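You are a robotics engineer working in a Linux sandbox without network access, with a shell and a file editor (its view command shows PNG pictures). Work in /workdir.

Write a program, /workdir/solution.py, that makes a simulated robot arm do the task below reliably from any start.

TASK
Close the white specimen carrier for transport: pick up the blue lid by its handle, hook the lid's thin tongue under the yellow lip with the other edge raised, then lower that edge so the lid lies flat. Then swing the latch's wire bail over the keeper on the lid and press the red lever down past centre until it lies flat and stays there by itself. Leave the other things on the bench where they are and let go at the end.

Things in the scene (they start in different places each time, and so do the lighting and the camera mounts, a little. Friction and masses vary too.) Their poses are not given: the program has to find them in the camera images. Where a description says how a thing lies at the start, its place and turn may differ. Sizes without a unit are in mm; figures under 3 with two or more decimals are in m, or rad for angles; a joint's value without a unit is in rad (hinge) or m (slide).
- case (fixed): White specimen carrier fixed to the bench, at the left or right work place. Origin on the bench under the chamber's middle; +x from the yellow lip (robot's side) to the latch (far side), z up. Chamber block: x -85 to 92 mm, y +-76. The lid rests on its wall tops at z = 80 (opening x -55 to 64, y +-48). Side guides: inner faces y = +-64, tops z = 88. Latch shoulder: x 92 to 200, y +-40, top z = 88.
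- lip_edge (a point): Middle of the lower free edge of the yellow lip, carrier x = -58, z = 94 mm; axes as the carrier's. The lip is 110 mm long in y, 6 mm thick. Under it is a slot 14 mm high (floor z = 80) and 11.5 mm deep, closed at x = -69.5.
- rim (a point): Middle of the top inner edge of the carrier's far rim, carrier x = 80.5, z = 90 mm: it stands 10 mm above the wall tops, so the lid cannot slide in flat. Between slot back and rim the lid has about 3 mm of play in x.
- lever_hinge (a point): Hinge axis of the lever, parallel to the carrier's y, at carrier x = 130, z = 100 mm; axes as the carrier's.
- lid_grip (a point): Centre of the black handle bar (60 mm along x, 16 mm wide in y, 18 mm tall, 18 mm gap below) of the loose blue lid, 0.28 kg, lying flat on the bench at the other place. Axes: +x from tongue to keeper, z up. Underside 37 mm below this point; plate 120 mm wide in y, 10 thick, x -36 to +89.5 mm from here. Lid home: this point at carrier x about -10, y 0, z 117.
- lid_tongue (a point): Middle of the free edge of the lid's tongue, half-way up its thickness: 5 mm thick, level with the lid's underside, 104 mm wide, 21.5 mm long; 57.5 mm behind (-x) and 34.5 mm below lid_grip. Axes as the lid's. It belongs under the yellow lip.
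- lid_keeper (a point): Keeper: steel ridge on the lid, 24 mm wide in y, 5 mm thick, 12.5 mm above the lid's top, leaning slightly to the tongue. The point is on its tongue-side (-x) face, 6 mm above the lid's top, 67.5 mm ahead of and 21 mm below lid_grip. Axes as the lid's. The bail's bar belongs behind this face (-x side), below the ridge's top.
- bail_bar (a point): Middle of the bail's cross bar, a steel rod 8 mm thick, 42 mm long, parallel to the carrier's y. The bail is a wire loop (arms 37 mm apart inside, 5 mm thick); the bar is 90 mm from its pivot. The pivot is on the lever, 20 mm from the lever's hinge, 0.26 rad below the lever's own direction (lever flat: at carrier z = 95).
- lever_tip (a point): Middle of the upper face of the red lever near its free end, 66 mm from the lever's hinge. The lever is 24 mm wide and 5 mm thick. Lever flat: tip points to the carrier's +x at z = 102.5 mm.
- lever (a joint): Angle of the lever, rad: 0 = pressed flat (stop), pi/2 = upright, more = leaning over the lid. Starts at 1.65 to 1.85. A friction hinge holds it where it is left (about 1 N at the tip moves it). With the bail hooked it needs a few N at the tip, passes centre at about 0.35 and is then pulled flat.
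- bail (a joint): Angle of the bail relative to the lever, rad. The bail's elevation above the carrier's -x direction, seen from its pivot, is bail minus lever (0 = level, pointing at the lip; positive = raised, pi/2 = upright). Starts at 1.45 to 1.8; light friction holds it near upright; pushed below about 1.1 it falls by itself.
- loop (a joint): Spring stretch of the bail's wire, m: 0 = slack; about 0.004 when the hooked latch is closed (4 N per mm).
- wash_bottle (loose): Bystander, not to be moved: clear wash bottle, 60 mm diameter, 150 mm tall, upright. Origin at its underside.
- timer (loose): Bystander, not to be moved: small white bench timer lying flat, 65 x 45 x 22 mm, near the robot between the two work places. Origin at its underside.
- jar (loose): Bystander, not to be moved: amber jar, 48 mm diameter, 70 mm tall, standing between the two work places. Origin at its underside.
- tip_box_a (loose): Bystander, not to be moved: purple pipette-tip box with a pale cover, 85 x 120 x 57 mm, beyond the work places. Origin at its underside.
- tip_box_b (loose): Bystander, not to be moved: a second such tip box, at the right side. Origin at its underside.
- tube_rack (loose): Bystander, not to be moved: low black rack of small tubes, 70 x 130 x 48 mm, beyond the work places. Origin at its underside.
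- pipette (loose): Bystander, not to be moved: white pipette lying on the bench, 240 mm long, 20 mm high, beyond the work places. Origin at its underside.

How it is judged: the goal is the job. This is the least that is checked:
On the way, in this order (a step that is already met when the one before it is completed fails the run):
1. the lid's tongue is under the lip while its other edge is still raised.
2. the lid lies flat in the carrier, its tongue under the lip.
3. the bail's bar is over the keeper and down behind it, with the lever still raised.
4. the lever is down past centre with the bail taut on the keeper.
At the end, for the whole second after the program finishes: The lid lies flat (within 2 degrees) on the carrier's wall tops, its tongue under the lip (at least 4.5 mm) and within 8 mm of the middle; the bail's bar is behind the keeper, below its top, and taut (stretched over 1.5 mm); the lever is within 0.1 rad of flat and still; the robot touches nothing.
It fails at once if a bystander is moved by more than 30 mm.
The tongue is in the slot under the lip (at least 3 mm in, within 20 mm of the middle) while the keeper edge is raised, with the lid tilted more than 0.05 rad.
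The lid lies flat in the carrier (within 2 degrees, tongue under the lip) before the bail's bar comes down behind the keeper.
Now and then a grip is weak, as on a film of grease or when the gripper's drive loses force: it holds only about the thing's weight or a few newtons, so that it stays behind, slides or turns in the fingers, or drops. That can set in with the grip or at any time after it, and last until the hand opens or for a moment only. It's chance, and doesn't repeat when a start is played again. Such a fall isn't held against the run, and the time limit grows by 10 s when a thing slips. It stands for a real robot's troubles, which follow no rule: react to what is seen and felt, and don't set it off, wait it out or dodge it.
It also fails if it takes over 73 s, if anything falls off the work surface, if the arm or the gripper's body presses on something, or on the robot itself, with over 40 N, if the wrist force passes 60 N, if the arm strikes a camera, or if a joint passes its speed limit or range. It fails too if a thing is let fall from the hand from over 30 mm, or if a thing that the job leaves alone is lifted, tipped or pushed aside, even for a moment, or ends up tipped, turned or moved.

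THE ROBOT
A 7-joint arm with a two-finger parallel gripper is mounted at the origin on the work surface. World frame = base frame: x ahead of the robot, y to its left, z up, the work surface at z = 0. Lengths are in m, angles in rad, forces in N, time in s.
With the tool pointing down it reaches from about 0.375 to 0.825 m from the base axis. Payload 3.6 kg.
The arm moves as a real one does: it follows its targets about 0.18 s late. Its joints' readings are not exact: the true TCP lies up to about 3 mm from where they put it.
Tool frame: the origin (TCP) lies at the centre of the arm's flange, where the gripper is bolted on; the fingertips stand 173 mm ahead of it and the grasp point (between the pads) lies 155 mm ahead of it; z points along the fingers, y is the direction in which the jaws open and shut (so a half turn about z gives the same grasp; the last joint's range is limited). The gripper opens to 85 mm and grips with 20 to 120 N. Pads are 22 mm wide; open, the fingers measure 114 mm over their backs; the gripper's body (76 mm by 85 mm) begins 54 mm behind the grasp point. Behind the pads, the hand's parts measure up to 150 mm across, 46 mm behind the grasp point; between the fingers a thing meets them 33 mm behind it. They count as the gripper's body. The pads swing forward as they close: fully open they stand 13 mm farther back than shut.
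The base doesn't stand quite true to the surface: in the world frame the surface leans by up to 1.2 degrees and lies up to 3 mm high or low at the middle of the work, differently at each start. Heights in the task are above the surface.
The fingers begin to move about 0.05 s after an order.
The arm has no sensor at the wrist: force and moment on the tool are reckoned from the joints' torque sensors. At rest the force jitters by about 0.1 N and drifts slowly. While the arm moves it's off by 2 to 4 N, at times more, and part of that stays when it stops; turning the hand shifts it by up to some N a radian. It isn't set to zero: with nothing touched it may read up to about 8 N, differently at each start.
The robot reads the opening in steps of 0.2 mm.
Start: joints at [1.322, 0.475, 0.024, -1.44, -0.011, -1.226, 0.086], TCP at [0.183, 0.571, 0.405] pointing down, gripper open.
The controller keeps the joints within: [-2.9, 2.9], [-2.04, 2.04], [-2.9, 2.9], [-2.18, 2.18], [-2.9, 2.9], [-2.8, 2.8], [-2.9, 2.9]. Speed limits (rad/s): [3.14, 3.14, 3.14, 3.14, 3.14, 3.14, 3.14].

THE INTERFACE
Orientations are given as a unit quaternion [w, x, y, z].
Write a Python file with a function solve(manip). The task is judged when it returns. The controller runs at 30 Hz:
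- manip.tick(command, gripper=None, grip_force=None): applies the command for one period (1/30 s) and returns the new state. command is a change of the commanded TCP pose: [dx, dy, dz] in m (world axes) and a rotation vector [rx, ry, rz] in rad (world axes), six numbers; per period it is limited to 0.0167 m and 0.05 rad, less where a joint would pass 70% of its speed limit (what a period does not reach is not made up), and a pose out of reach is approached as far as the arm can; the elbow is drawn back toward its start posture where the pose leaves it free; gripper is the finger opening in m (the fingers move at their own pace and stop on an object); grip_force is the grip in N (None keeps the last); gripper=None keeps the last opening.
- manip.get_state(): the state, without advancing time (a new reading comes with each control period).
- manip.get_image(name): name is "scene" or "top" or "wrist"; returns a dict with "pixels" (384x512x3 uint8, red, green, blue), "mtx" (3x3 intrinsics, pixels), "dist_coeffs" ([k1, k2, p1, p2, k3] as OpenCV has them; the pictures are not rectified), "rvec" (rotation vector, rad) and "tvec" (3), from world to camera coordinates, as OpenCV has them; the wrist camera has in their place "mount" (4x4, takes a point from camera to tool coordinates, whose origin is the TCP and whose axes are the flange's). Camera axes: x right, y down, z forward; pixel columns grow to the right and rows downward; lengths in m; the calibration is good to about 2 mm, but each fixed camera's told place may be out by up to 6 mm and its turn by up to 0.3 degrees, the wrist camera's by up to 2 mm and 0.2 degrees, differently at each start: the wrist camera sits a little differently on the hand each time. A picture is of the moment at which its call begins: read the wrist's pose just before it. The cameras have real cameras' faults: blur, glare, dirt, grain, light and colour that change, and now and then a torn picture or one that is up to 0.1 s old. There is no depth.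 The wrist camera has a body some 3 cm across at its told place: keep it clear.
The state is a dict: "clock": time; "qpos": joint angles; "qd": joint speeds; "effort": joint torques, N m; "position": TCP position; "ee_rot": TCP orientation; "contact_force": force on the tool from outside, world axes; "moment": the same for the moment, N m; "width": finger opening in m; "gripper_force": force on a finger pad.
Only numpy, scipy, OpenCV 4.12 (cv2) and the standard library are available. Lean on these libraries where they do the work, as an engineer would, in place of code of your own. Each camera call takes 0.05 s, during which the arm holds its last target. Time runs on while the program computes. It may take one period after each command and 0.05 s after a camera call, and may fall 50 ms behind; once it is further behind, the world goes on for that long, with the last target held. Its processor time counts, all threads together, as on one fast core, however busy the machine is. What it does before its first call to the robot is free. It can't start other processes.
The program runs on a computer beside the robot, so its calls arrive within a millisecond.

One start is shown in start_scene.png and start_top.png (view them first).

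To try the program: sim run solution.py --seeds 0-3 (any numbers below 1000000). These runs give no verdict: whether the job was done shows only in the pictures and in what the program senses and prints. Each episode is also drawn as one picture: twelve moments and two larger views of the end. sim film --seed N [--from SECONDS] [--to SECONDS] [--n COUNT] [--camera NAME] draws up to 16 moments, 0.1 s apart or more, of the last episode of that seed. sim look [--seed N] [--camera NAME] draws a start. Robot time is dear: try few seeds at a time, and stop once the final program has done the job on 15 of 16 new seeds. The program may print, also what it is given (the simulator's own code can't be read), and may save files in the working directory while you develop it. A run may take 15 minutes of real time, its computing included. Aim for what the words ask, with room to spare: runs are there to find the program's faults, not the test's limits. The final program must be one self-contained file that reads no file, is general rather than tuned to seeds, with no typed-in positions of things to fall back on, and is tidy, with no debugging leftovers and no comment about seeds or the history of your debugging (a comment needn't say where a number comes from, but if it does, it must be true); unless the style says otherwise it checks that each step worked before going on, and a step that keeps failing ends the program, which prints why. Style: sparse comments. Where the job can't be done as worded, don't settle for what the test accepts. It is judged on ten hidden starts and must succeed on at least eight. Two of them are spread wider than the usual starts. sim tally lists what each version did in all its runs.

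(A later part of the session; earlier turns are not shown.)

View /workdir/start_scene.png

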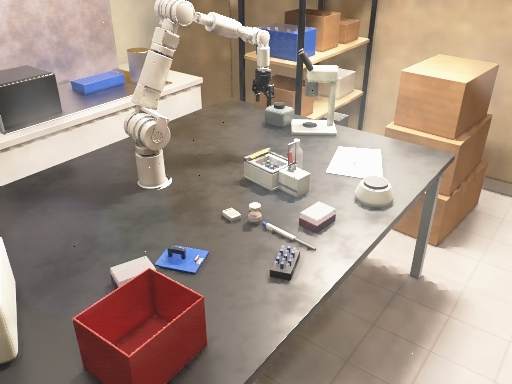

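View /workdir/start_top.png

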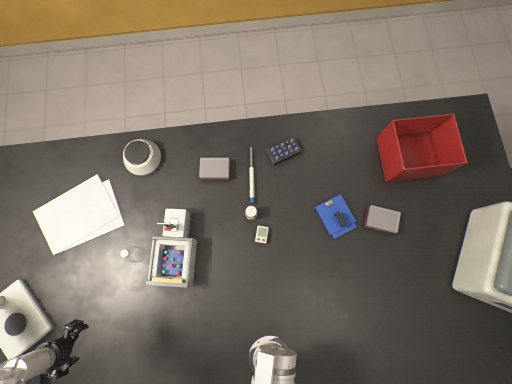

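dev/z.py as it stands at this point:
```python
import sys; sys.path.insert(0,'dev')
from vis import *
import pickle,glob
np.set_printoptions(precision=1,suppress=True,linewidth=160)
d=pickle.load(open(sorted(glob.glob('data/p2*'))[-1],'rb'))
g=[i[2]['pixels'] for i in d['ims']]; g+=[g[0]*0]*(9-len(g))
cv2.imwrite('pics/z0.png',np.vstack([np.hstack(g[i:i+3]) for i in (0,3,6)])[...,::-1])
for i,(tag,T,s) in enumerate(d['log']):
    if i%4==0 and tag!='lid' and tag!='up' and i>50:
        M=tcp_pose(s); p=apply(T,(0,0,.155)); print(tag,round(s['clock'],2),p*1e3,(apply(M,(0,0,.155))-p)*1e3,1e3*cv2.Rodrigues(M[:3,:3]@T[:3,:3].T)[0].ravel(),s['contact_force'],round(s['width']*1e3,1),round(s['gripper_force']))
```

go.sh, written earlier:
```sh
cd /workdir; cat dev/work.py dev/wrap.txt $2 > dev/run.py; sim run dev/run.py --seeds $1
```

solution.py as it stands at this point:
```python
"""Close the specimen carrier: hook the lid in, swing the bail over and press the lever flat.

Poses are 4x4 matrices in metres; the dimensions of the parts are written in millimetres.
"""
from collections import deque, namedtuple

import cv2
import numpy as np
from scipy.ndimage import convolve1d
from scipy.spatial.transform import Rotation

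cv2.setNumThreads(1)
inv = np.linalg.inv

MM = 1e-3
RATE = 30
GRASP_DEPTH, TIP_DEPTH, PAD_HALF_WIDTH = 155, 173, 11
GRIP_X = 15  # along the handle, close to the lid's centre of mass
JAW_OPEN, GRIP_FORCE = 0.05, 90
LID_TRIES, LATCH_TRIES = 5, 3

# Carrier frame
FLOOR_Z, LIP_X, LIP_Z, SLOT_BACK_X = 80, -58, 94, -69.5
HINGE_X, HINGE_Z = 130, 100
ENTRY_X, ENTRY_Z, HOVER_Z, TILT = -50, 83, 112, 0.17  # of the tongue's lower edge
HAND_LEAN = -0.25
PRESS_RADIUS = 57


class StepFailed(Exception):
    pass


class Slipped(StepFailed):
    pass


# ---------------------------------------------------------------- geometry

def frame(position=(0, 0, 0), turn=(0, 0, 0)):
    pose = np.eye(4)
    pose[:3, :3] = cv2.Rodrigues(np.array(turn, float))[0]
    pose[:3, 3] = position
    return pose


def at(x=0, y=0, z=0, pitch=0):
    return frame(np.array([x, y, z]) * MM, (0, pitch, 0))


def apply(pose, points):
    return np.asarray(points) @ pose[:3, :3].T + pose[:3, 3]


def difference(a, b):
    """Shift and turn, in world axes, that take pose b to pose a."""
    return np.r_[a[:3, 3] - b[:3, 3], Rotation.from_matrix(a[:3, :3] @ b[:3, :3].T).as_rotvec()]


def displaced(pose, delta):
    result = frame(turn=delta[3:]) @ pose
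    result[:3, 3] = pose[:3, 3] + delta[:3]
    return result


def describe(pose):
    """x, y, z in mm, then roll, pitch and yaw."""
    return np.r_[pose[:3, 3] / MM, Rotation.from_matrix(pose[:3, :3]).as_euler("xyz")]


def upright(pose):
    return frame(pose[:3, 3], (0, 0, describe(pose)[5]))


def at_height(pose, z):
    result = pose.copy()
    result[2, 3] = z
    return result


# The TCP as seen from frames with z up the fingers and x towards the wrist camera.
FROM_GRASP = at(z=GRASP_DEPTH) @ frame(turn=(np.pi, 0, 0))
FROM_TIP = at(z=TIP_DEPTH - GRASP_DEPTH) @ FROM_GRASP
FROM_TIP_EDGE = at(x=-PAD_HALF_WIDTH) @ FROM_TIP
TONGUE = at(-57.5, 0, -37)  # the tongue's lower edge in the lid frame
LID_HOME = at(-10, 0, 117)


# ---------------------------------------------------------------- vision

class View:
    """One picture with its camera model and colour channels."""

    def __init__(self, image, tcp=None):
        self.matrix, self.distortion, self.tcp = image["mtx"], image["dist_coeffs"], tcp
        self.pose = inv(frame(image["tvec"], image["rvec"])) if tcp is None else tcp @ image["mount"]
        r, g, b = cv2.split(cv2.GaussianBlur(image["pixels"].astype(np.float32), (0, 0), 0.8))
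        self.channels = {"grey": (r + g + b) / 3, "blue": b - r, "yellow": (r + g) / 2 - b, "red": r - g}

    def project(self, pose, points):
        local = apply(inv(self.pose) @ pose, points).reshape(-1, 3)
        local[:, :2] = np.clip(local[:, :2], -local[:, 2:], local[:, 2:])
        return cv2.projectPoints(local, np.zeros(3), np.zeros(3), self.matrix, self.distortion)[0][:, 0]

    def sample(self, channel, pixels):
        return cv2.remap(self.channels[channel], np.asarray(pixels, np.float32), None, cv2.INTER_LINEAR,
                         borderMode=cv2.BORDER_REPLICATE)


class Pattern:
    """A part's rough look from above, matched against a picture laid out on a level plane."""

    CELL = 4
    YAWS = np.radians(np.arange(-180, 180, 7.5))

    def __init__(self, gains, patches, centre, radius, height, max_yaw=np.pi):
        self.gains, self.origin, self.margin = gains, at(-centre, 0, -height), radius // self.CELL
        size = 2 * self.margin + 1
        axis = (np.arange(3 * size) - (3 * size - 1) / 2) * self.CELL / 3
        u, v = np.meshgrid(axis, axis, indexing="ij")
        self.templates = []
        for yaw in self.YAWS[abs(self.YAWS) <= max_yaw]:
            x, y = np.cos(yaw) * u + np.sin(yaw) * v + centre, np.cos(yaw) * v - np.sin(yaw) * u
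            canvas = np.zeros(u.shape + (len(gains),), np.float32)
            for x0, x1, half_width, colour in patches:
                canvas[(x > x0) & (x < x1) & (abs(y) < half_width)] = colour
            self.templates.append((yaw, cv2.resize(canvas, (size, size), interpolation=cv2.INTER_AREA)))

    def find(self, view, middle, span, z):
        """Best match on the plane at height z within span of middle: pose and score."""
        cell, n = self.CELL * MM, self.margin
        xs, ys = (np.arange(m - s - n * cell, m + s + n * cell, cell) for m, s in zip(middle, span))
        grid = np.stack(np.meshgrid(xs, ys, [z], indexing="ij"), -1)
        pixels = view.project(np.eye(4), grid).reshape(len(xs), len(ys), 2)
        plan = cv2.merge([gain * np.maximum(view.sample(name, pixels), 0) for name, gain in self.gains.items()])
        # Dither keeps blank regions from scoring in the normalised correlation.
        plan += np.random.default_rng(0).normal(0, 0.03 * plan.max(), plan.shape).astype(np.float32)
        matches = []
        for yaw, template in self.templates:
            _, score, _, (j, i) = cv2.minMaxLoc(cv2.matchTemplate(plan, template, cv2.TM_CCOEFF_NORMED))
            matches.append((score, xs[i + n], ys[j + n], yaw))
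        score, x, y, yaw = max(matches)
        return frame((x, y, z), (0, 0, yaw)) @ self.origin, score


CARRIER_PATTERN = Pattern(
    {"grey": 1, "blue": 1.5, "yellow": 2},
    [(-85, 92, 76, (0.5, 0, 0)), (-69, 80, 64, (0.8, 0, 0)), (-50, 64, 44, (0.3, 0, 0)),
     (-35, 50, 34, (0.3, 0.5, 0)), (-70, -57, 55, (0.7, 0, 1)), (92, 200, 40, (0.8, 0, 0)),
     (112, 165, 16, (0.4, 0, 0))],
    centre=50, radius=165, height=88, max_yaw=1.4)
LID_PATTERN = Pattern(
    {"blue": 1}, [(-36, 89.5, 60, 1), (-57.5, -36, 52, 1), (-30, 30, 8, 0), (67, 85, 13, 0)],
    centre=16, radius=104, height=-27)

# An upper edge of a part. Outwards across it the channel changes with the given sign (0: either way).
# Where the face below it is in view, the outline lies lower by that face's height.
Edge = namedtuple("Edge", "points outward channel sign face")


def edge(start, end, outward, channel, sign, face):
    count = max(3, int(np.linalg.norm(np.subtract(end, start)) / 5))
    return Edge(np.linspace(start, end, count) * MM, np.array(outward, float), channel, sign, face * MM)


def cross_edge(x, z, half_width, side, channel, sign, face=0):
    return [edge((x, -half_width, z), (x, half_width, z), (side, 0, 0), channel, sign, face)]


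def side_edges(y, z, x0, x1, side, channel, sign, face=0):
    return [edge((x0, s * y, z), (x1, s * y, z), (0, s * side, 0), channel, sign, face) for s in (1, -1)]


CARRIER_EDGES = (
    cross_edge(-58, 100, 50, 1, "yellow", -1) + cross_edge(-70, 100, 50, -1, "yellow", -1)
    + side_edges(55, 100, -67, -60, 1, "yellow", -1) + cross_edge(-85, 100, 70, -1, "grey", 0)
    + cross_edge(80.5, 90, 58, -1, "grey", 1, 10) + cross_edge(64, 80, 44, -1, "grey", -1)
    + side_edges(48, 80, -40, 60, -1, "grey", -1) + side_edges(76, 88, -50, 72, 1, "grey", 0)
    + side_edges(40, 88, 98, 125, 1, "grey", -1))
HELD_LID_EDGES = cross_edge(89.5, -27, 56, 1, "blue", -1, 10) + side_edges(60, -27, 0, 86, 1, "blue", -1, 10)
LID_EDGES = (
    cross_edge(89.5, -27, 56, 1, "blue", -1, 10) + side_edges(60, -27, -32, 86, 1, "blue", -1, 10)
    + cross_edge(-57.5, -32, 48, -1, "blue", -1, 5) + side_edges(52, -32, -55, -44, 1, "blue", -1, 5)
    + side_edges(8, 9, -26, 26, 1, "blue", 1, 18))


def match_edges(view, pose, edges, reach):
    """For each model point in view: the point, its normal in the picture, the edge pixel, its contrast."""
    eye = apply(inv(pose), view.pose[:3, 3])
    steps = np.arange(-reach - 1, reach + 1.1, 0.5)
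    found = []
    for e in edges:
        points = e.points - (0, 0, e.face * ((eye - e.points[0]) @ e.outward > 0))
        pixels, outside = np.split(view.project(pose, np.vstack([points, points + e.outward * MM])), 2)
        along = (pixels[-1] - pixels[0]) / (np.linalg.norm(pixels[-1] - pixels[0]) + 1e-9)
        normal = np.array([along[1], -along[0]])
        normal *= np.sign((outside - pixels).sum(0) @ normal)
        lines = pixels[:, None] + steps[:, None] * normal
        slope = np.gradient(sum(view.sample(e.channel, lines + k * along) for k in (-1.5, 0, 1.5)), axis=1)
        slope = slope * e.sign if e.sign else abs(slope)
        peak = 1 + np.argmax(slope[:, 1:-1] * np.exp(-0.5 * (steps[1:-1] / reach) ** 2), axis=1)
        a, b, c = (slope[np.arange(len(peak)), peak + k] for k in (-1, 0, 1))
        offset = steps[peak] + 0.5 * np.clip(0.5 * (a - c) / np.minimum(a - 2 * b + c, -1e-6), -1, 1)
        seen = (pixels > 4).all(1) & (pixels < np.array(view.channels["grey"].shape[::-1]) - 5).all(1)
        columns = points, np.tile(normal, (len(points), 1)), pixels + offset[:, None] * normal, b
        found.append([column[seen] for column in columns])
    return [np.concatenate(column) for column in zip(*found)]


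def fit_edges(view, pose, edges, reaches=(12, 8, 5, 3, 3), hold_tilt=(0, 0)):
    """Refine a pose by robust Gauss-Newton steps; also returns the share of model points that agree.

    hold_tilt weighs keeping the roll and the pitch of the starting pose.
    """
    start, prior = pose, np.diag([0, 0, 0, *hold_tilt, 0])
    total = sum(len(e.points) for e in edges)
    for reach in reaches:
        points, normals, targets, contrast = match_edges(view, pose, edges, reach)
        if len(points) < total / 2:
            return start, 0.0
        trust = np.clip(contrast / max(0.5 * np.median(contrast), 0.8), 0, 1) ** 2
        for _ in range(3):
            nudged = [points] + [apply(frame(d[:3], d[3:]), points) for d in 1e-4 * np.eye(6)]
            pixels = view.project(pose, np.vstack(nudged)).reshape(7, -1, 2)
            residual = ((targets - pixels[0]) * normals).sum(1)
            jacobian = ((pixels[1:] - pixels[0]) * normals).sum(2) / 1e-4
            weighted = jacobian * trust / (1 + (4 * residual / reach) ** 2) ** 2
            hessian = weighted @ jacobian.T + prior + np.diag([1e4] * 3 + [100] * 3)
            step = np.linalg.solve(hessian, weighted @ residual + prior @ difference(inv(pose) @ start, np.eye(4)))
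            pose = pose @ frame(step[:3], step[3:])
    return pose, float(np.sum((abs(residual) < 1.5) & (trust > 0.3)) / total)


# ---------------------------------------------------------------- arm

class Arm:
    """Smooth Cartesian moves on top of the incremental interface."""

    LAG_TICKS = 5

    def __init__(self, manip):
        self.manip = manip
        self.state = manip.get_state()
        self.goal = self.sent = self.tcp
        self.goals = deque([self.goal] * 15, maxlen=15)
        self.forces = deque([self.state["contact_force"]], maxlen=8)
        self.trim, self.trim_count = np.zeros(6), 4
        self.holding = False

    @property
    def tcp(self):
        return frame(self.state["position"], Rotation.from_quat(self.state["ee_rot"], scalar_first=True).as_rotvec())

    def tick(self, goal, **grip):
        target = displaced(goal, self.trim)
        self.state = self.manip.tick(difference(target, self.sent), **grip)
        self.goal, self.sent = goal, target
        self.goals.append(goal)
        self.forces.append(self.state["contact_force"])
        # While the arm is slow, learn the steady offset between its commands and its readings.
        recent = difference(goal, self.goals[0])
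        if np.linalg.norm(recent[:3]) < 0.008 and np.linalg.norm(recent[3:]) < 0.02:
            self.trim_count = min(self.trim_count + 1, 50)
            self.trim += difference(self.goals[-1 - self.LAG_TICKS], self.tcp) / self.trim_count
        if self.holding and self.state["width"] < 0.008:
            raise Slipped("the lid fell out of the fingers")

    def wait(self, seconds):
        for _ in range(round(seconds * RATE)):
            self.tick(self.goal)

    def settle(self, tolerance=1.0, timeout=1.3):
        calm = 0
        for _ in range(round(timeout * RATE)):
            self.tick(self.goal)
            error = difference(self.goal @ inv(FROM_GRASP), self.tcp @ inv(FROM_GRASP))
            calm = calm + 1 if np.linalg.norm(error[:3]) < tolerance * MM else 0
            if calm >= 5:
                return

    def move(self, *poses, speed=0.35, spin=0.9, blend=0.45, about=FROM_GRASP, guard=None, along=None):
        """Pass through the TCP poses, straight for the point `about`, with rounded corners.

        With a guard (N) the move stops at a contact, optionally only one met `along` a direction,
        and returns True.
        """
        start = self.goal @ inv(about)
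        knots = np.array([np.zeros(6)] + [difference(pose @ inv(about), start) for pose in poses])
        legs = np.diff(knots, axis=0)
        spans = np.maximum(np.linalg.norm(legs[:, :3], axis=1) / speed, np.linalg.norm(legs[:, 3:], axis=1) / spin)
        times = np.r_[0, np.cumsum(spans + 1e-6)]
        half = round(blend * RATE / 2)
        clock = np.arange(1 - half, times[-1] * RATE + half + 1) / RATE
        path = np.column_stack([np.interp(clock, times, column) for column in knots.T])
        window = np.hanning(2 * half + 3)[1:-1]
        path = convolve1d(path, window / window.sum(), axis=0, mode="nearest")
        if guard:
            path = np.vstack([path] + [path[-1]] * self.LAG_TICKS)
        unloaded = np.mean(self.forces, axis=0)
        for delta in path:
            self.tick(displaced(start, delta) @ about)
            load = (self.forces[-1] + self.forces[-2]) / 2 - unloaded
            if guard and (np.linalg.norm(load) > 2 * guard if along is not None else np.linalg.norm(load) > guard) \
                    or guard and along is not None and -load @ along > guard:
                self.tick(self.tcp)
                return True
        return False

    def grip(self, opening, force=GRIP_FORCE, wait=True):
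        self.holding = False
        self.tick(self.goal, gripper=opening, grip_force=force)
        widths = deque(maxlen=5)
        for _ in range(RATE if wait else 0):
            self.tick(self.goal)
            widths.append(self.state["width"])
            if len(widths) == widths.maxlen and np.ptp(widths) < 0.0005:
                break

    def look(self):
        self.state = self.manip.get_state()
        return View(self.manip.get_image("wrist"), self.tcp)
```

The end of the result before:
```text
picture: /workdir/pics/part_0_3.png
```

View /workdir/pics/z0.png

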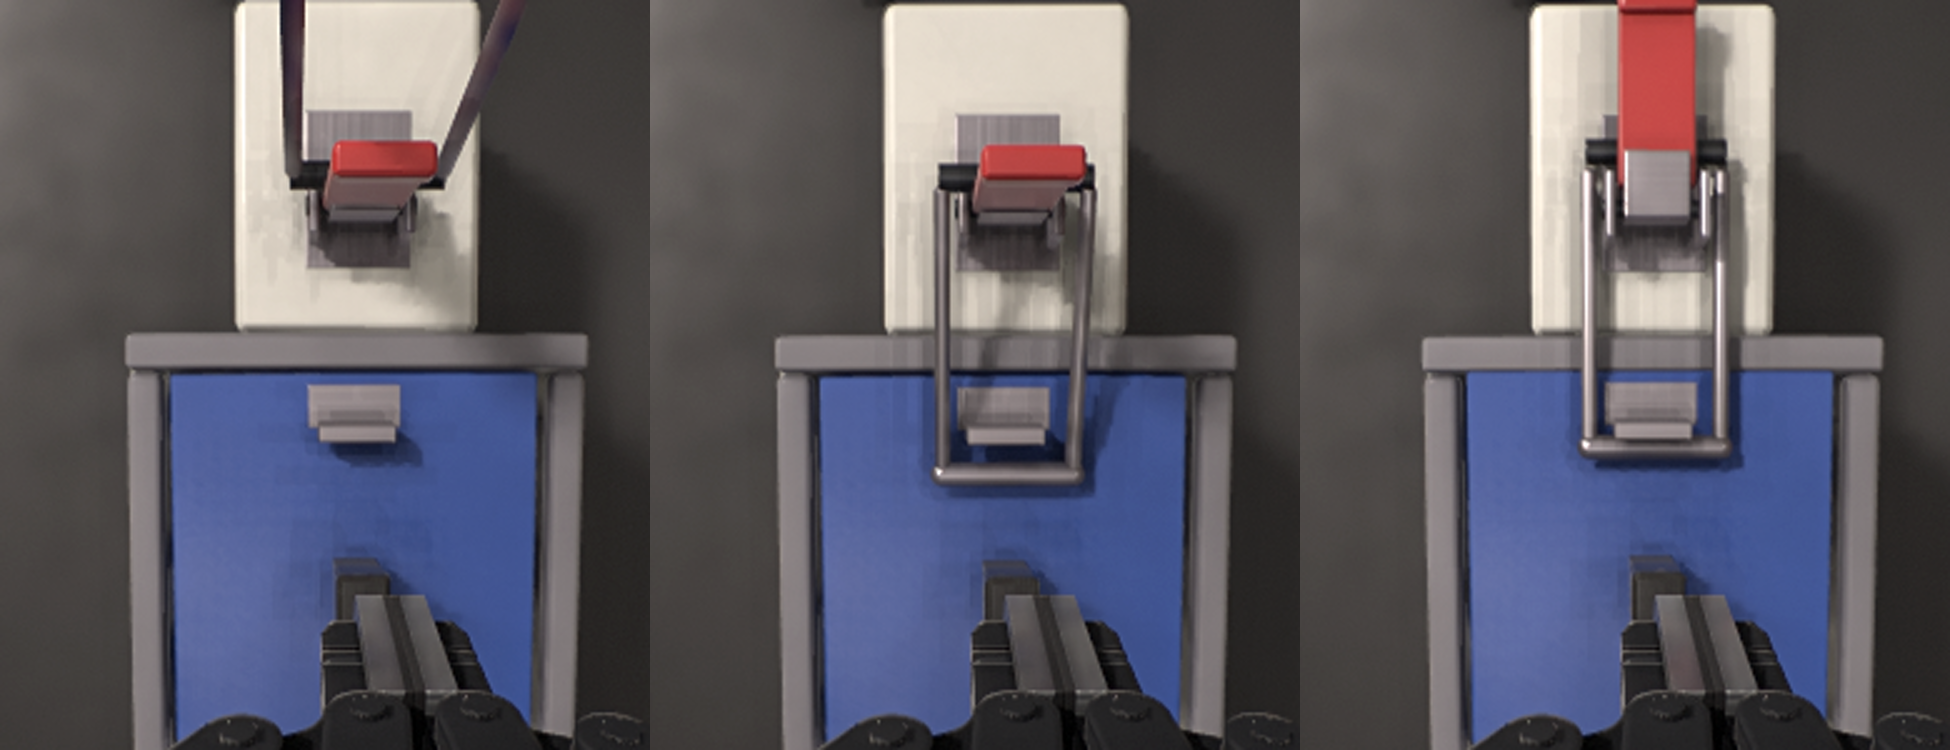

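```bash
cd /workdir; python3 - <<'E'
s=open('dev/work.py').read()
a=s.index('    def inspect(self'); b=s.index('def solve(manip)')
s=s[:a]+'''    def inspect(self, *poses):
        self.arm.move(*poses, speed=0.22, about=FROM_TIP)
        self.arm.settle(1.5)

    def read_latch(self):
        """The bar's carrier x in mm and the lever's angle, each the median of three pictures."""
        views = [self.arm.look() for _ in range(3)]
        return np.median([(bar_position(view, self.carrier), lever_angle(view, self.carrier)) for view in views], axis=0)

    def swing_bail(self):
        """Push the bar from behind with the shut fingers, above the lever's tip, until the bail falls."""
        self.arm.grip(0, 40, wait=False)
        for attempt in range(LATCH_TRIES):
            lower = 4 * attempt
            self.arm.move(self.fingertip(60, 240), self.fingertip(190, 240), self.fingertip(190, 198 - lower),
                          speed=0.22, blend=0.35, about=FROM_TIP)
            self.arm.move(self.fingertip(120, 196 - lower), self.fingertip(75, 187 - lower),
                          speed=0.1, blend=0.3, about=FROM_TIP, guard=BUMP_FORCE)
            self.inspect(self.fingertip(20, 195))
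            bar_x, angle = self.read_latch()
            DBG('bail',bar_x,angle)
            if bar_x < KEEPER_X - BAR_RADIUS + 1:
                return
            self.note("the bar is not behind the keeper")
        raise StepFailed("the bail could not be hooked")

    def on_lever(self, angle, depth=0):
        """The TCP pose with the fingertips' leading edge on the lever's upper face."""
        contact = at(HINGE_X, 0, HINGE_Z, -angle) @ at(PRESS_RADIUS, 0, 2.5 - depth, angle)
        return self.carrier @ contact @ at(pitch=HAND_LEAN * min(1, angle)) @ FROM_TIP_EDGE

    def close_lever(self):
        arm = self.arm
        for _ in range(LATCH_TRIES):
            arm.move(at_height(self.on_lever(2.2), arm.goal[2, 3] - 0.02), self.on_lever(2.2), speed=0.15,
                     about=FROM_TIP_EDGE)
            jammed = arm.move(*map(self.on_lever, np.linspace(2.2, 0.2, 21)), speed=0.045, blend=0.3,
                              about=FROM_TIP_EDGE, guard=25)
            arm.settle(1, 0.4)
            if not jammed:
                arm.move(self.on_lever(0, 4), speed=0.01, blend=0.2, about=FROM_TIP_EDGE, guard=BUMP_FORCE,
                         along=(0, 0, -1))
            x, _, z = self.in_carrier(arm.goal @ inv(FROM_TIP_EDGE))[:3]
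            # Seen from the side, the lever's height shows as parallax.
            self.inspect(self.fingertip(x - 30, 195), self.fingertip(55, 195, y=60))
            bar_x, angle = self.read_latch()
            DBG('lever',jammed,x,z,bar_x,angle)
            if angle < 0.2:
                if bar_x > SLACK_BAR_X - 1.5:
                    raise StepFailed("the lever is down but the bail is not taut on the keeper")
                return
            self.note("the lever is not flat")
        raise StepFailed("the lever could not be closed")


'''+s[b:]
s=s.replace('''    def fingertip(self, x, z):
        return self.carrier @ at(x, 0, z, HAND_LEAN)''','''    def fingertip(self, x, z, y=0):
        return self.carrier @ at(x, y, z, HAND_LEAN)''').replace("        self.inspect()\n        home","        self.inspect(self.fingertip(20, 195))\n        home")
s=s.replace('''HINGE_X, HINGE_Z = 130, 100
''','''HINGE_X, HINGE_Z = 130, 100
KEEPER_X, BAR_Z, BAR_RADIUS = 57.5, 95, 4
SLACK_BAR_X = HINGE_X + 20 * np.cos(0.26) - 90  # lever flat, wire unstretched
''')
s=s.replace('''

# ---------------------------------------------------------------- arm
''','''

def grid(*axes):
    return np.stack(np.meshgrid(*axes, indexing="ij"), -1) * MM


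def bar_position(view, carrier):
    """Carrier x (mm) of the bail's bar where it hides the blue lid; infinite if it is not there."""
    xs = np.arange(27, 62, 0.25)
    pixels = view.project(carrier, grid(xs, np.linspace(-19, 19, 20), [BAR_Z])).reshape(len(xs), -1, 2)
    blueness = np.percentile(view.sample("blue", pixels) / (view.sample("grey", pixels) + 3), 85, axis=1)
    hidden = blueness < 0.55 * np.median(blueness[xs < 35])
    return xs[np.argmax(hidden)] + BAR_RADIUS if hidden.any() else np.inf


def lever_angle(view, carrier):
    """The angle at which the lever's outline is reddest inside and least red just outside."""
    radii = np.linspace(30, 66, 10)
    inside = grid(radii, [-10, 10], [2.5]).reshape(-1, 3)
    outside = np.vstack([grid(radii, [y], [z]).reshape(-1, 3) for y, z in ((14, -2.5), (-14, 2.5))])
    angles = np.arange(0, 2.1, 0.03)
    points = np.array([apply(at(HINGE_X, 0, HINGE_Z, -angle), [inside, outside]) for angle in angles])
    red = view.sample("red", view.project(carrier, points).reshape(2 * len(angles), -1, 2)).mean(axis=1)
    return angles[np.argmax(red[::2] - red[1::2])]


# ---------------------------------------------------------------- arm
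''')
open('dev/work.py','w').write(s)
E
cat > dev/f.py <<'E'
import pickle,sys,cv2,numpy as np
d=pickle.load(open(sys.argv[1],'rb')); L=d['log']; C=d['C']
t=np.array([s['clock'] for s,_ in L]); F=np.array([s['contact_force'] for s,_ in L])@C[:3,:3]; F-=F[0]
im=np.full((700,1800,3),255,np.uint8); k=1800/t[-1]
for v in range(-20,21,5): cv2.line(im,(0,350-v*15),(1800,350-v*15),(200,200,200))
for v in range(0,int(t[-1])+1,2): cv2.putText(im,str(v),(int(v*k),690),0,.5,(0,0,0)); cv2.line(im,(int(v*k),0),(int(v*k),670),(230,230,230))
for j,c in enumerate([(0,0,255),(0,160,0),(255,0,0)]): cv2.polylines(im,[np.c_[t*k,350-15*F[:,j]].astype(np.int32)],False,c)
cv2.polylines(im,[np.c_[t*k,[660-s['gripper_force'] for s,_ in L]].astype(np.int32)],False,(0,0,0))
cv2.polylines(im,[np.c_[t*k,[660-s['width']*1e3 for s,_ in L]].astype(np.int32)],False,(200,0,200))
cv2.imwrite('pics/z1.png',im)
E
python3 dev/f.py data/r_213545682.pkl; bash dev/go.sh 0-2
```

View /workdir/pics/z1.png

```text
seed 0: ran (52.18 s, 0.15 s of it while the program computed)
  peaks (forces smoothed over 0.04 s; joint_speed as a share of its limit): {'wrist_N': 18.72, 'joint_speed': 0.38}
  printed:
    /workdir/data/r_213642004.pkl
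       3.4 fit [397.881 264.408   2.81    0.006  -0.002  -0.19 ] 0.6839622641509434
       3.5 fit [397.845 264.425   2.768   0.007  -0.002  -0.19 ] 0.7075471698113207
       6.4 seat [ 259.078 -446.032  -76.046    0.006    0.003    0.378]
       10.3 hold [-0.417  0.425 -1.397  0.    -0.009 -0.001]
       11.4 hold [-0.166 -0.136 -0.345  0.     0.     0.001]
       15.1 hold [-0.455 -0.423 -0.802  0.     0.001  0.002]
       16.9 hold [-0.245 -0.119 -0.262 -0.     0.005 -0.   ]
       18.9 slide True -66.13513736555093 [-66.272  -0.888  83.896   0.001  -0.175  -0.003]
       19.2 hold [-0.322 -0.039 -0.361 -0.    -0.003 -0.002]
     19.2 s  the tongue stopped short of the slot's back
       20.2 slide True -66.09397653399462 [-66.121  -0.356  83.375  -0.001  -0.179  -0.002]
       20.5 hold [-0.232 -0.03  -0.413  0.    -0.004 -0.005]
     20.5 s  the tongue stopped short of the slot's back
       21.4 slide True -66.06169890590225 [-66.128  -0.091  83.403  -0.001  -0.176  -0.004]
       21.7 hold [-0.236 -0.058 -0.429  0.    -0.007 -0.005]
     21.7 s  the tongue stopped short of the slot's back
     21.7 s  the lid does not go in
       25.6 seat [-2.645 -0.107 -2.449  0.026 -0.105 -0.006]
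       26.7 fit [385.503 264.807 116.267   0.02   -0.094  -0.191] 0.7433628318584071
       26.8 fit [385.646 264.802 116.274   0.019  -0.091  -0.19 ] 0.7345132743362832
       29.4 hold [ 4.732 -0.104  7.073 -0.     0.102 -0.002]
     29.4 s  the lid has slipped in the fingers
       32.3 seat [-2.818 -0.46  -2.511  0.03  -0.104 -0.002]
       33.6 fit [385.307 264.355 116.31    0.023  -0.096  -0.188] 0.7433628318584071
       33.7 fit [385.288 264.388 116.25    0.02   -0.097  -0.187] 0.7256637168141593
       36.0 hold [ 4.422 -0.247  6.961 -0.     0.107 -0.002]
     36.0 s  the lid has slipped in the fingers
       38.9 seat [-2.904 -0.741 -2.334  0.029 -0.108 -0.002]
       40.3 fit [385.243 264.06  116.151   0.026  -0.097  -0.188] 0.7433628318584071
       40.4 fit [385.223 264.078 116.341   0.022  -0.099  -0.186] 0.7168141592920354
       42.7 hold [ 4.423 -0.382  7.001 -0.     0.108 -0.001]
     42.7 s  the lid has slipped in the fingers
       45.6 seat [-2.727 -1.168 -2.483  0.027 -0.104 -0.   ]
       49.3 hold [ 4.26  -0.505  6.691 -0.     0.102 -0.001]
     49.3 s  the lid has slipped in the fingers
     50.9 s  stopped: the lid could not be seated
seed 1: ran (37.67 s, 0.13 s of it while the program computed)
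  peaks (forces smoothed over 0.04 s; joint_speed as a share of its limit): {'wrist_N': 10.07, 'joint_speed': 0.38}
  printed:
    /workdir/data/r_213642082.pkl
       6.2 seat [ 15.516 445.608 -79.966  -0.006   0.024  -0.253]
       10.1 hold [ 0.239  2.223 -0.504  0.    -0.008 -0.002]
       11.2 hold [-0.192 -0.234 -0.411 -0.    -0.001  0.001]
       14.3 hold [-0.461 -0.196 -0.817 -0.    -0.005  0.001]
       16.1 hold [-0.387 -0.093 -0.67   0.    -0.002  0.   ]
       18.3 slide True -69.5439822240218 [-69.535   1.098  83.514  -0.002  -0.175   0.004]
       18.7 hold [-0.433 -0.083 -0.749  0.    -0.01  -0.003]
       20.9 lower False [-68.919  -1.036  82.011  -0.001  -0.     -0.001]
       21.7 down [-67.438  -0.987  79.737  -0.001  -0.001  -0.001]
       23.9 seat [ 0.61  -0.953 -0.244 -0.     0.008  0.   ]
       28.3 bail 47.25 1.68
       36.4 lever False 186.35612171179844 102.30932151829248 56.0 0.03
     36.3 s  done
seed 2: ran (39.49 s, 0.16 s of it while the program computed)
  peaks (forces smoothed over 0.04 s; joint_speed as a share of its limit): {'wrist_N': 14.07, 'joint_speed': 0.26}
  printed:
    /workdir/data/r_213642003.pkl
       6.6 seat [   9.88  -495.63   -80.782    0.004    0.006   -0.195]
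       10.5 hold [-0.504  0.583 -0.618  0.    -0.013 -0.002]
       11.6 hold [-0.065 -0.22  -0.258  0.     0.001 -0.   ]
       15.0 hold [-0.225 -0.384 -0.59   0.     0.    -0.   ]
       16.8 hold [-0.289 -0.303 -0.357 -0.     0.002 -0.001]
       19.2 slide False -73.00000000000001 [-68.75   -2.31   83.912  -0.001  -0.177  -0.002]
       19.5 hold [-0.146 -0.256 -0.38   0.    -0.007 -0.003]
       21.7 lower False [-69.215  -1.951  84.496  -0.     -0.011  -0.002]
       22.8 down [-69.383  -2.516  80.24   -0.002  -0.005  -0.003]
       25.9 seat [-1.866 -1.939 -0.614 -0.    -0.002 -0.005]
       30.7 bail 45.25 1.77
       38.2 lever False 186.11232049609217 106.37955937089495 56.25 0.12
     38.1 s  done
seed 0 drawn, picture: /workdir/pics/film_8_0.png
seed 1 drawn, picture: /workdir/pics/film_8_1.png
seed 2 drawn, picture: /workdir/pics/film_8_2.png
3 run
```

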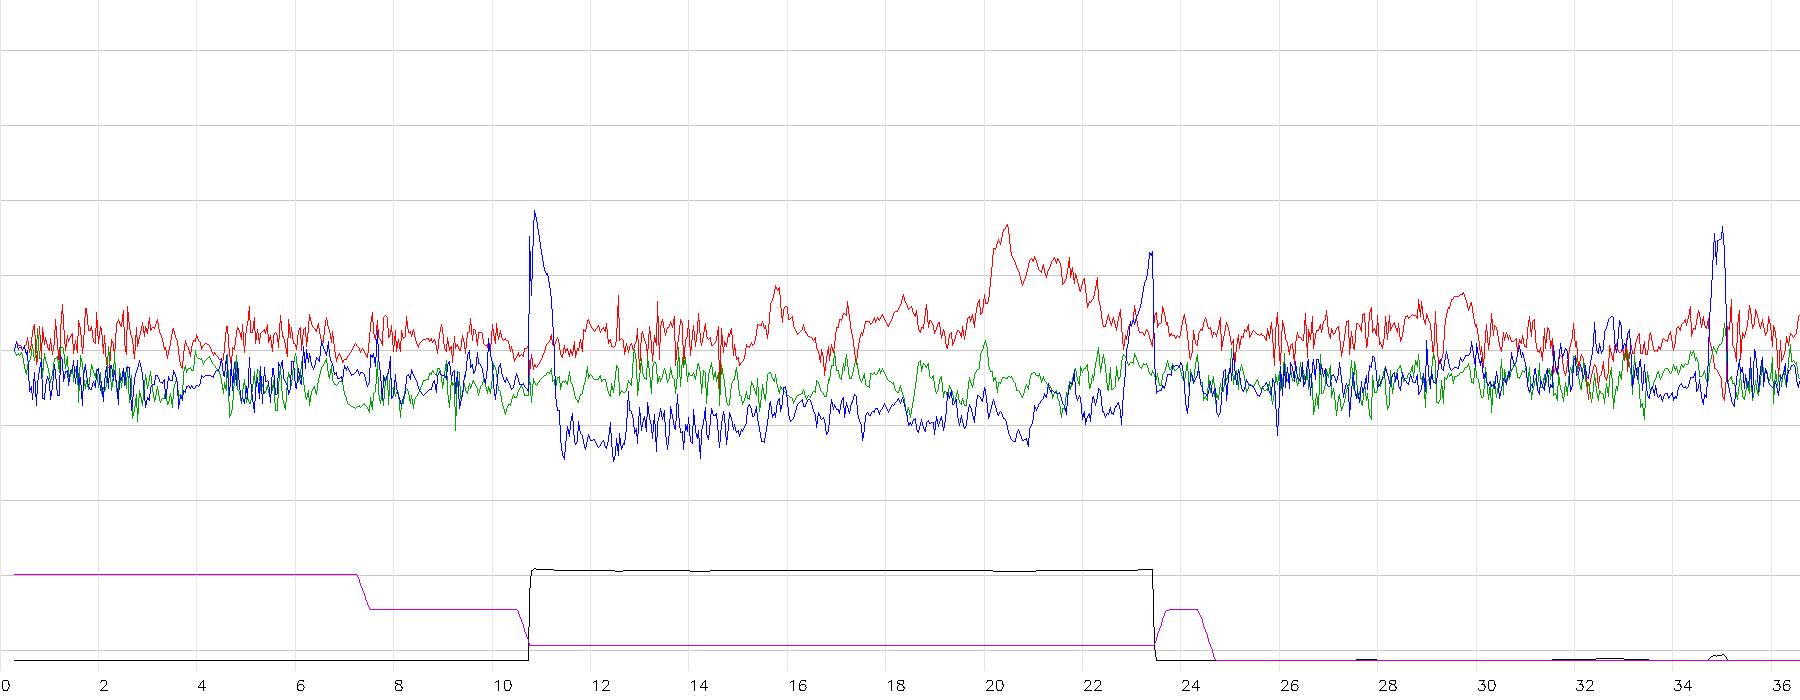

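```bash
cd /workdir; cat > dev/lib.py <<'E'
import sys,pickle; sys.path.insert(0,'/workdir/dev')
from work import *
import work
np.set_printoptions(precision=3,suppress=True,linewidth=170)
def tcp(s): return frame(s["position"], Rotation.from_quat(s["ee_rot"], scalar_first=True).as_rotvec())
def load(f):
    d=pickle.load(open(f,'rb')); d['v']=[]
    for n,s,im in d['ims']:
        v=View(im,tcp(s) if n=='wrist' else None); v.rgb=im['pixels']; v.t=s['clock']; v.n=n; d['v'].append(v)
    d['at']=lambda t:min(d['v'],key=lambda v:abs(v.t-t))
    return d
def draw(v,T,edges,s=3,box=(130,20,270,320)):
    im=cv2.resize(np.clip(v.rgb*(230/max(np.percentile(v.rgb,99),30)),0,255).astype(np.uint8),None,fx=s,fy=s,interpolation=cv2.INTER_CUBIC)
    p,n,q,g=match_edges(v,T,edges,3); uv=v.project(T,p); r=((q-uv)*n).sum(1)
    for a,rr in zip(uv,r): cv2.circle(im,tuple(np.round((a+.5)*s-.5).astype(int)),1,(0,255,0) if abs(rr)<1 else (255,0,0),-1)
    x,y,w,h=np.array(box)*s
    return im[y:y+h,x:x+w,::-1]
E
cat > dev/z.py <<'E'
from lib import *
d=load('data/r_213642004.pkl'); C=d['C']
ims=[draw(d['at'](3.4),C,CARRIER_EDGES)]
v=d['at'](26.7); T=[a[1] for t,a in d['ev'] if a[0]=='fit' and abs(t-26.7)<.1][0]
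T=frame(T[:3]*MM,Rotation.from_euler('xyz',T[3:]).as_rotvec()); ims.append(draw(v,T,LID_EDGES))
for t in (25.5,26.7,32.2):
    print(describe(inv(C@LID_HOME)@fit_edges(d['at'](t),C@LID_HOME,PLATE_EDGES)[0]))
cv2.imwrite('pics/z0.png',np.hstack(ims))
d=load('data/r_213642003.pkl'); C=d['C']
for s,g in d['log'][::2]:
    if 17.5<s['clock']<23.2: 
        A=inv(FROM_GRASP)@at(-72.5,0,-37); print(round(s['clock'],2),describe(inv(C)@g@A)[:3].round(1),describe(inv(C)@tcp(s)@A)[:3].round(1),(s['contact_force']@C[:3,:3]).round(1))
E
python3 dev/z.py
```

View /workdir/pics/z0.png

```text
[ 0.89   1.75   3.791 -0.02   0.024 -0.007]
[ 1.369  1.066  3.342 -0.024  0.021 -0.008]
[0.577 0.049 4.26  0.008 0.021 0.002]
17.52 [-56.8  -0.4  84.8] [-55.4  -0.5  83.1] [-0.1 -1.  -6.3]
17.59 [-57.6  -0.4  84.8] [-56.1  -0.5  83.6] [ 0.1 -1.8 -5.7]
17.66 [-58.4  -0.4  84.8] [-56.8  -0.4  84.1] [-0.1 -1.5 -5.2]
17.73 [-59.2  -0.4  84.8] [-57.6  -0.3  84.5] [-0.9 -1.7 -5.1]
17.79 [-60.   -0.4  84.8] [-58.3  -0.3  84.7] [-1.9 -1.5 -4.5]
17.86 [-60.8  -0.4  84.8] [-59.1  -0.3  84.9] [-1.8 -2.  -4.7]
17.93 [-61.6  -0.4  84.8] [-59.9  -0.3  85.1] [-1.3 -1.4 -5.2]
17.99 [-62.4  -0.4  84.8] [-60.7  -0.3  85.1] [-0.7 -1.2 -4.7]
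18.06 [-63.2  -0.4  84.8] [-61.5  -0.3  85.2] [-0.3 -1.6 -4. ]
18.12 [-64.   -0.4  84.8] [-62.3  -0.3  85.2] [-0.7 -0.7 -4.1]
18.19 [-64.8  -0.4  84.7] [-63.1  -0.3  85.1] [-0.1  0.  -2.7]
18.26 [-65.6  -0.4  84.7] [-63.9  -0.3  85.1] [-0.1  0.6 -2.4]
18.32 [-66.4  -0.4  84.7] [-64.7  -0.3  85.1] [-0.9  0.4 -3.2]
18.39 [-67.2  -0.4  84.7] [-65.5  -0.3  85.1] [-1.1  0.6 -3.3]
18.46 [-68.   -0.4  84.7] [-66.3  -0.3  85.1] [-1.6 -0.3 -3.3]
18.52 [-68.8  -0.4  84.7] [-67.1  -0.3  85. ] [-1.2 -0.5 -4.7]
18.59 [-69.6  -0.4  84.7] [-67.9  -0.3  85. ] [-1.5  0.1 -5. ]
18.66 [-70.4  -0.4  84.7] [-68.2  -0.2  85.1] [ 0.9 -1.  -4.9]
18.73 [-71.2  -0.4  84.7] [-68.2  -0.2  85.1] [ 0.9 -1.1 -5. ]
18.79 [-72.   -0.5  84.7] [-68.2  -0.3  85. ] [ 1.7  0.3 -4.3]
18.86 [-72.6  -0.5  84.6] [-68.4  -1.   85.2] [ 2.7  1.3 -4.1]
18.93 [-72.8  -0.5  84.6] [-68.4  -2.1  85.3] [ 2.9  1.8 -4.8]
18.99 [-72.9  -0.5  84.6] [-68.5  -2.6  85.4] [ 4.6  0.6 -4.6]
19.06 [-72.9  -0.5  84.6] [-68.6  -2.7  85.5] [ 4.7 -0.  -5.7]
19.12 [-72.9  -0.5  84.6] [-68.6  -2.8  85.5] [ 5.  -0.1 -5.7]
19.19 [-72.9  -0.5  84.6] [-68.6  -2.8  85.6] [ 5.6  0.1 -5.9]
19.26 [-72.6  -0.5  84.6] [-68.7  -2.8  85.6] [ 6.  -0.1 -5.7]
19.32 [-72.   -0.5  84.6] [-68.7  -2.8  85.6] [ 6.4  0.3 -5.6]
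19.44 [-71.9  -0.5  84.6] [-68.7  -2.8  85.6] [ 7.6  0.3 -5.8]
19.56 [-71.9  -0.5  84.6] [-68.7  -2.8  85.6] [ 7.4  0.8 -5.8]
19.62 [-71.9  -0.5  84.6] [-68.7  -2.8  85.6] [ 7.2  0.8 -5.7]
19.69 [-71.9  -0.5  84.6] [-68.8  -2.8  85.7] [ 7.8  0.5 -5.5]
19.76 [-71.9  -0.5  84.6] [-68.8  -2.8  85.7] [ 8.5  0.5 -5.2]
19.82 [-71.9  -0.5  84.6] [-68.8  -2.8  85.7] [ 8.8  0.7 -5.4]
19.89 [-71.9  -0.5  84.6] [-68.8  -2.8  85.7] [ 9.1  0.6 -5.7]
19.96 [-71.9  -0.5  84.6] [-68.8  -2.8  85.7] [ 9.7  1.1 -5.6]
20.02 [-71.9  -0.5  84.6] [-68.9  -2.8  85.8] [10.   1.1 -5.6]
20.09 [-71.9  -0.5  84.6] [-68.9  -2.8  85.8] [10.   0.9 -5.8]
20.16 [-71.9  -0.5  84.6] [-68.9  -2.8  85.8] [ 9.7  0.9 -6.2]
20.23 [-71.9  -0.5  84.6] [-69.   -2.7  86. ] [ 9.3  0.7 -8.7]
20.29 [-71.8  -0.5  84.6] [-69.1  -2.8  86.5] [ 9.6 -0.8 -9.2]
20.36 [-71.8  -0.5  84.6] [-69.1  -2.8  87. ] [ 9.1 -1.1 -9.3]
20.43 [-71.8  -0.5  84.5] [-69.1  -2.8  87.1] [ 9.8 -1.3 -8.4]
20.49 [-71.8  -0.5  84.5] [-69.1  -2.7  87.1] [10.7 -0.2 -7.9]
20.56 [-71.8  -0.5  84.5] [-69.1  -2.7  87.1] [10.1 -0.5 -7.9]
20.62 [-71.8  -0.5  84.5] [-69.1  -2.7  87. ] [ 9.2 -1.2 -7.5]
20.69 [-71.8  -0.5  84.4] [-69.1  -2.7  87. ] [ 9.6 -1.2 -7.3]
20.76 [-71.7  -0.5  84.4] [-69.1  -2.7  87. ] [ 7.9 -0.7 -5.5]
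20.82 [-71.7  -0.5  84.4] [-69.2  -2.7  87. ] [ 7.9 -1.5 -5.2]
20.89 [-71.7  -0.6  84.4] [-69.2  -2.6  86.9] [ 8.5 -0.8 -5.3]
20.96 [-71.7  -0.6  84.3] [-69.2  -2.6  86.9] [ 8.   0.1 -5. ]
21.02 [-71.7  -0.6  84.3] [-69.2  -2.6  86.9] [ 8.6  2.  -4.9]
21.09 [-71.7  -0.6  84.3] [-69.2  -2.6  86.9] [ 8.9  1.4 -5.5]
21.16 [-71.6  -0.6  84.3] [-69.2  -2.6  86.9] [ 7.3 -0.9 -4.1]
21.23 [-71.6  -0.6  84.2] [-69.2  -2.6  86.8] [ 6.4 -0.9 -3.1]
21.29 [-71.6  -0.6  84.2] [-69.2  -2.6  86.8] [ 7.2  0.1 -4. ]
21.36 [-71.6  -0.6  84.2] [-69.2  -2.5  86.8] [ 8.  -0.6 -3.1]
21.43 [-71.6  -0.6  84.2] [-69.2  -2.5  86.8] [ 8.2  0.7 -3.4]
21.49 [-71.6  -0.6  84.1] [-69.2  -2.5  86.7] [ 7.5 -1.5 -1.5]
21.56 [-71.6  -0.6  84.1] [-69.3  -2.5  86.7] [ 7.4 -0.6 -2. ]
21.62 [-71.6  -0.6  84.1] [-69.3  -2.6  86.6] [ 7.9 -1.  -2. ]
21.69 [-71.6  -0.6  84.1] [-69.3  -2.6  86.6] [ 7.7 -0.8 -1.6]
21.76 [-71.6  -0.6  84.1] [-69.3  -2.6  86.6] [ 7.5 -0.8 -1.9]
21.82 [-71.6  -0.6  84.1] [-69.3  -2.6  86.7] [ 7.8 -1.3 -1.9]
21.89 [-71.6  -0.6  83.9] [-69.3  -2.6  86.6] [ 8.2 -1.7 -1.7]
21.96 [-71.6  -0.6  83.4] [-69.3  -2.6  86.5] [ 8.2 -2.4 -1.7]
22.02 [-71.6  -0.6  83. ] [-69.3  -2.7  86.2] [ 8.7 -2.6 -2. ]
22.09 [-71.6  -0.6  82.5] [-69.3  -2.8  85.9] [10.  -1.6 -2.5]
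22.16 [-71.6  -0.6  82. ] [-69.3  -3.   85.5] [ 8.7 -0.7 -1.4]
22.23 [-71.6  -0.6  81.6] [-69.3  -3.2  85.2] [ 9.7  0.6 -1.4]
22.29 [-71.6  -0.6  81.1] [-69.3  -3.3  84.7] [ 8.6  0.3 -0.8]
22.36 [-71.6  -0.6  80.6] [-69.3  -3.4  84.2] [ 7.9 -0.9 -1.7]
22.43 [-71.6  -0.6  80.2] [-69.3  -3.4  83.7] [ 7.5 -2.6 -2.6]
22.49 [-71.6  -0.6  79.7] [-69.3  -3.4  83.2] [ 6.6 -4.  -2.4]
22.56 [-71.6  -0.6  79.2] [-69.4  -3.2  82.8] [ 5.1 -4.6 -1.3]
22.62 [-71.6  -0.6  78.9] [-69.4  -3.2  82.5] [ 3.4 -5.8  0.8]
22.69 [-71.6  -0.6  78.7] [-69.5  -3.1  82.4] [ 2.4 -7.2  5.6]
22.76 [-71.6  -0.6  78.6] [-69.5  -3.1  82.4] [ 1.  -7.8 10.3]
22.82 [-69.5  -3.1  82.4] [-69.5  -3.1  82.2] [ 4.5 -5.2 -0.3]
22.89 [-69.5  -3.1  82.4] [-74.1   0.1  82. ] [-1.6 -0.9 -1.7]
22.96 [-69.5  -3.1  82.4] [-75.7   4.   81.7] [-2.4 -0.6 -1.9]
23.02 [-69.5  -3.1  82.4] [-75.8   3.8  81.6] [-0.9 -1.1 -1.4]
23.09 [-69.5  -3.1  82.4] [-75.1   2.4  81.1] [-1.9 -1.2 -0.9]
23.16 [-69.5  -3.1  82.4] [-74.6   1.4  80.6] [-1.7 -2.3 -0.7]
```

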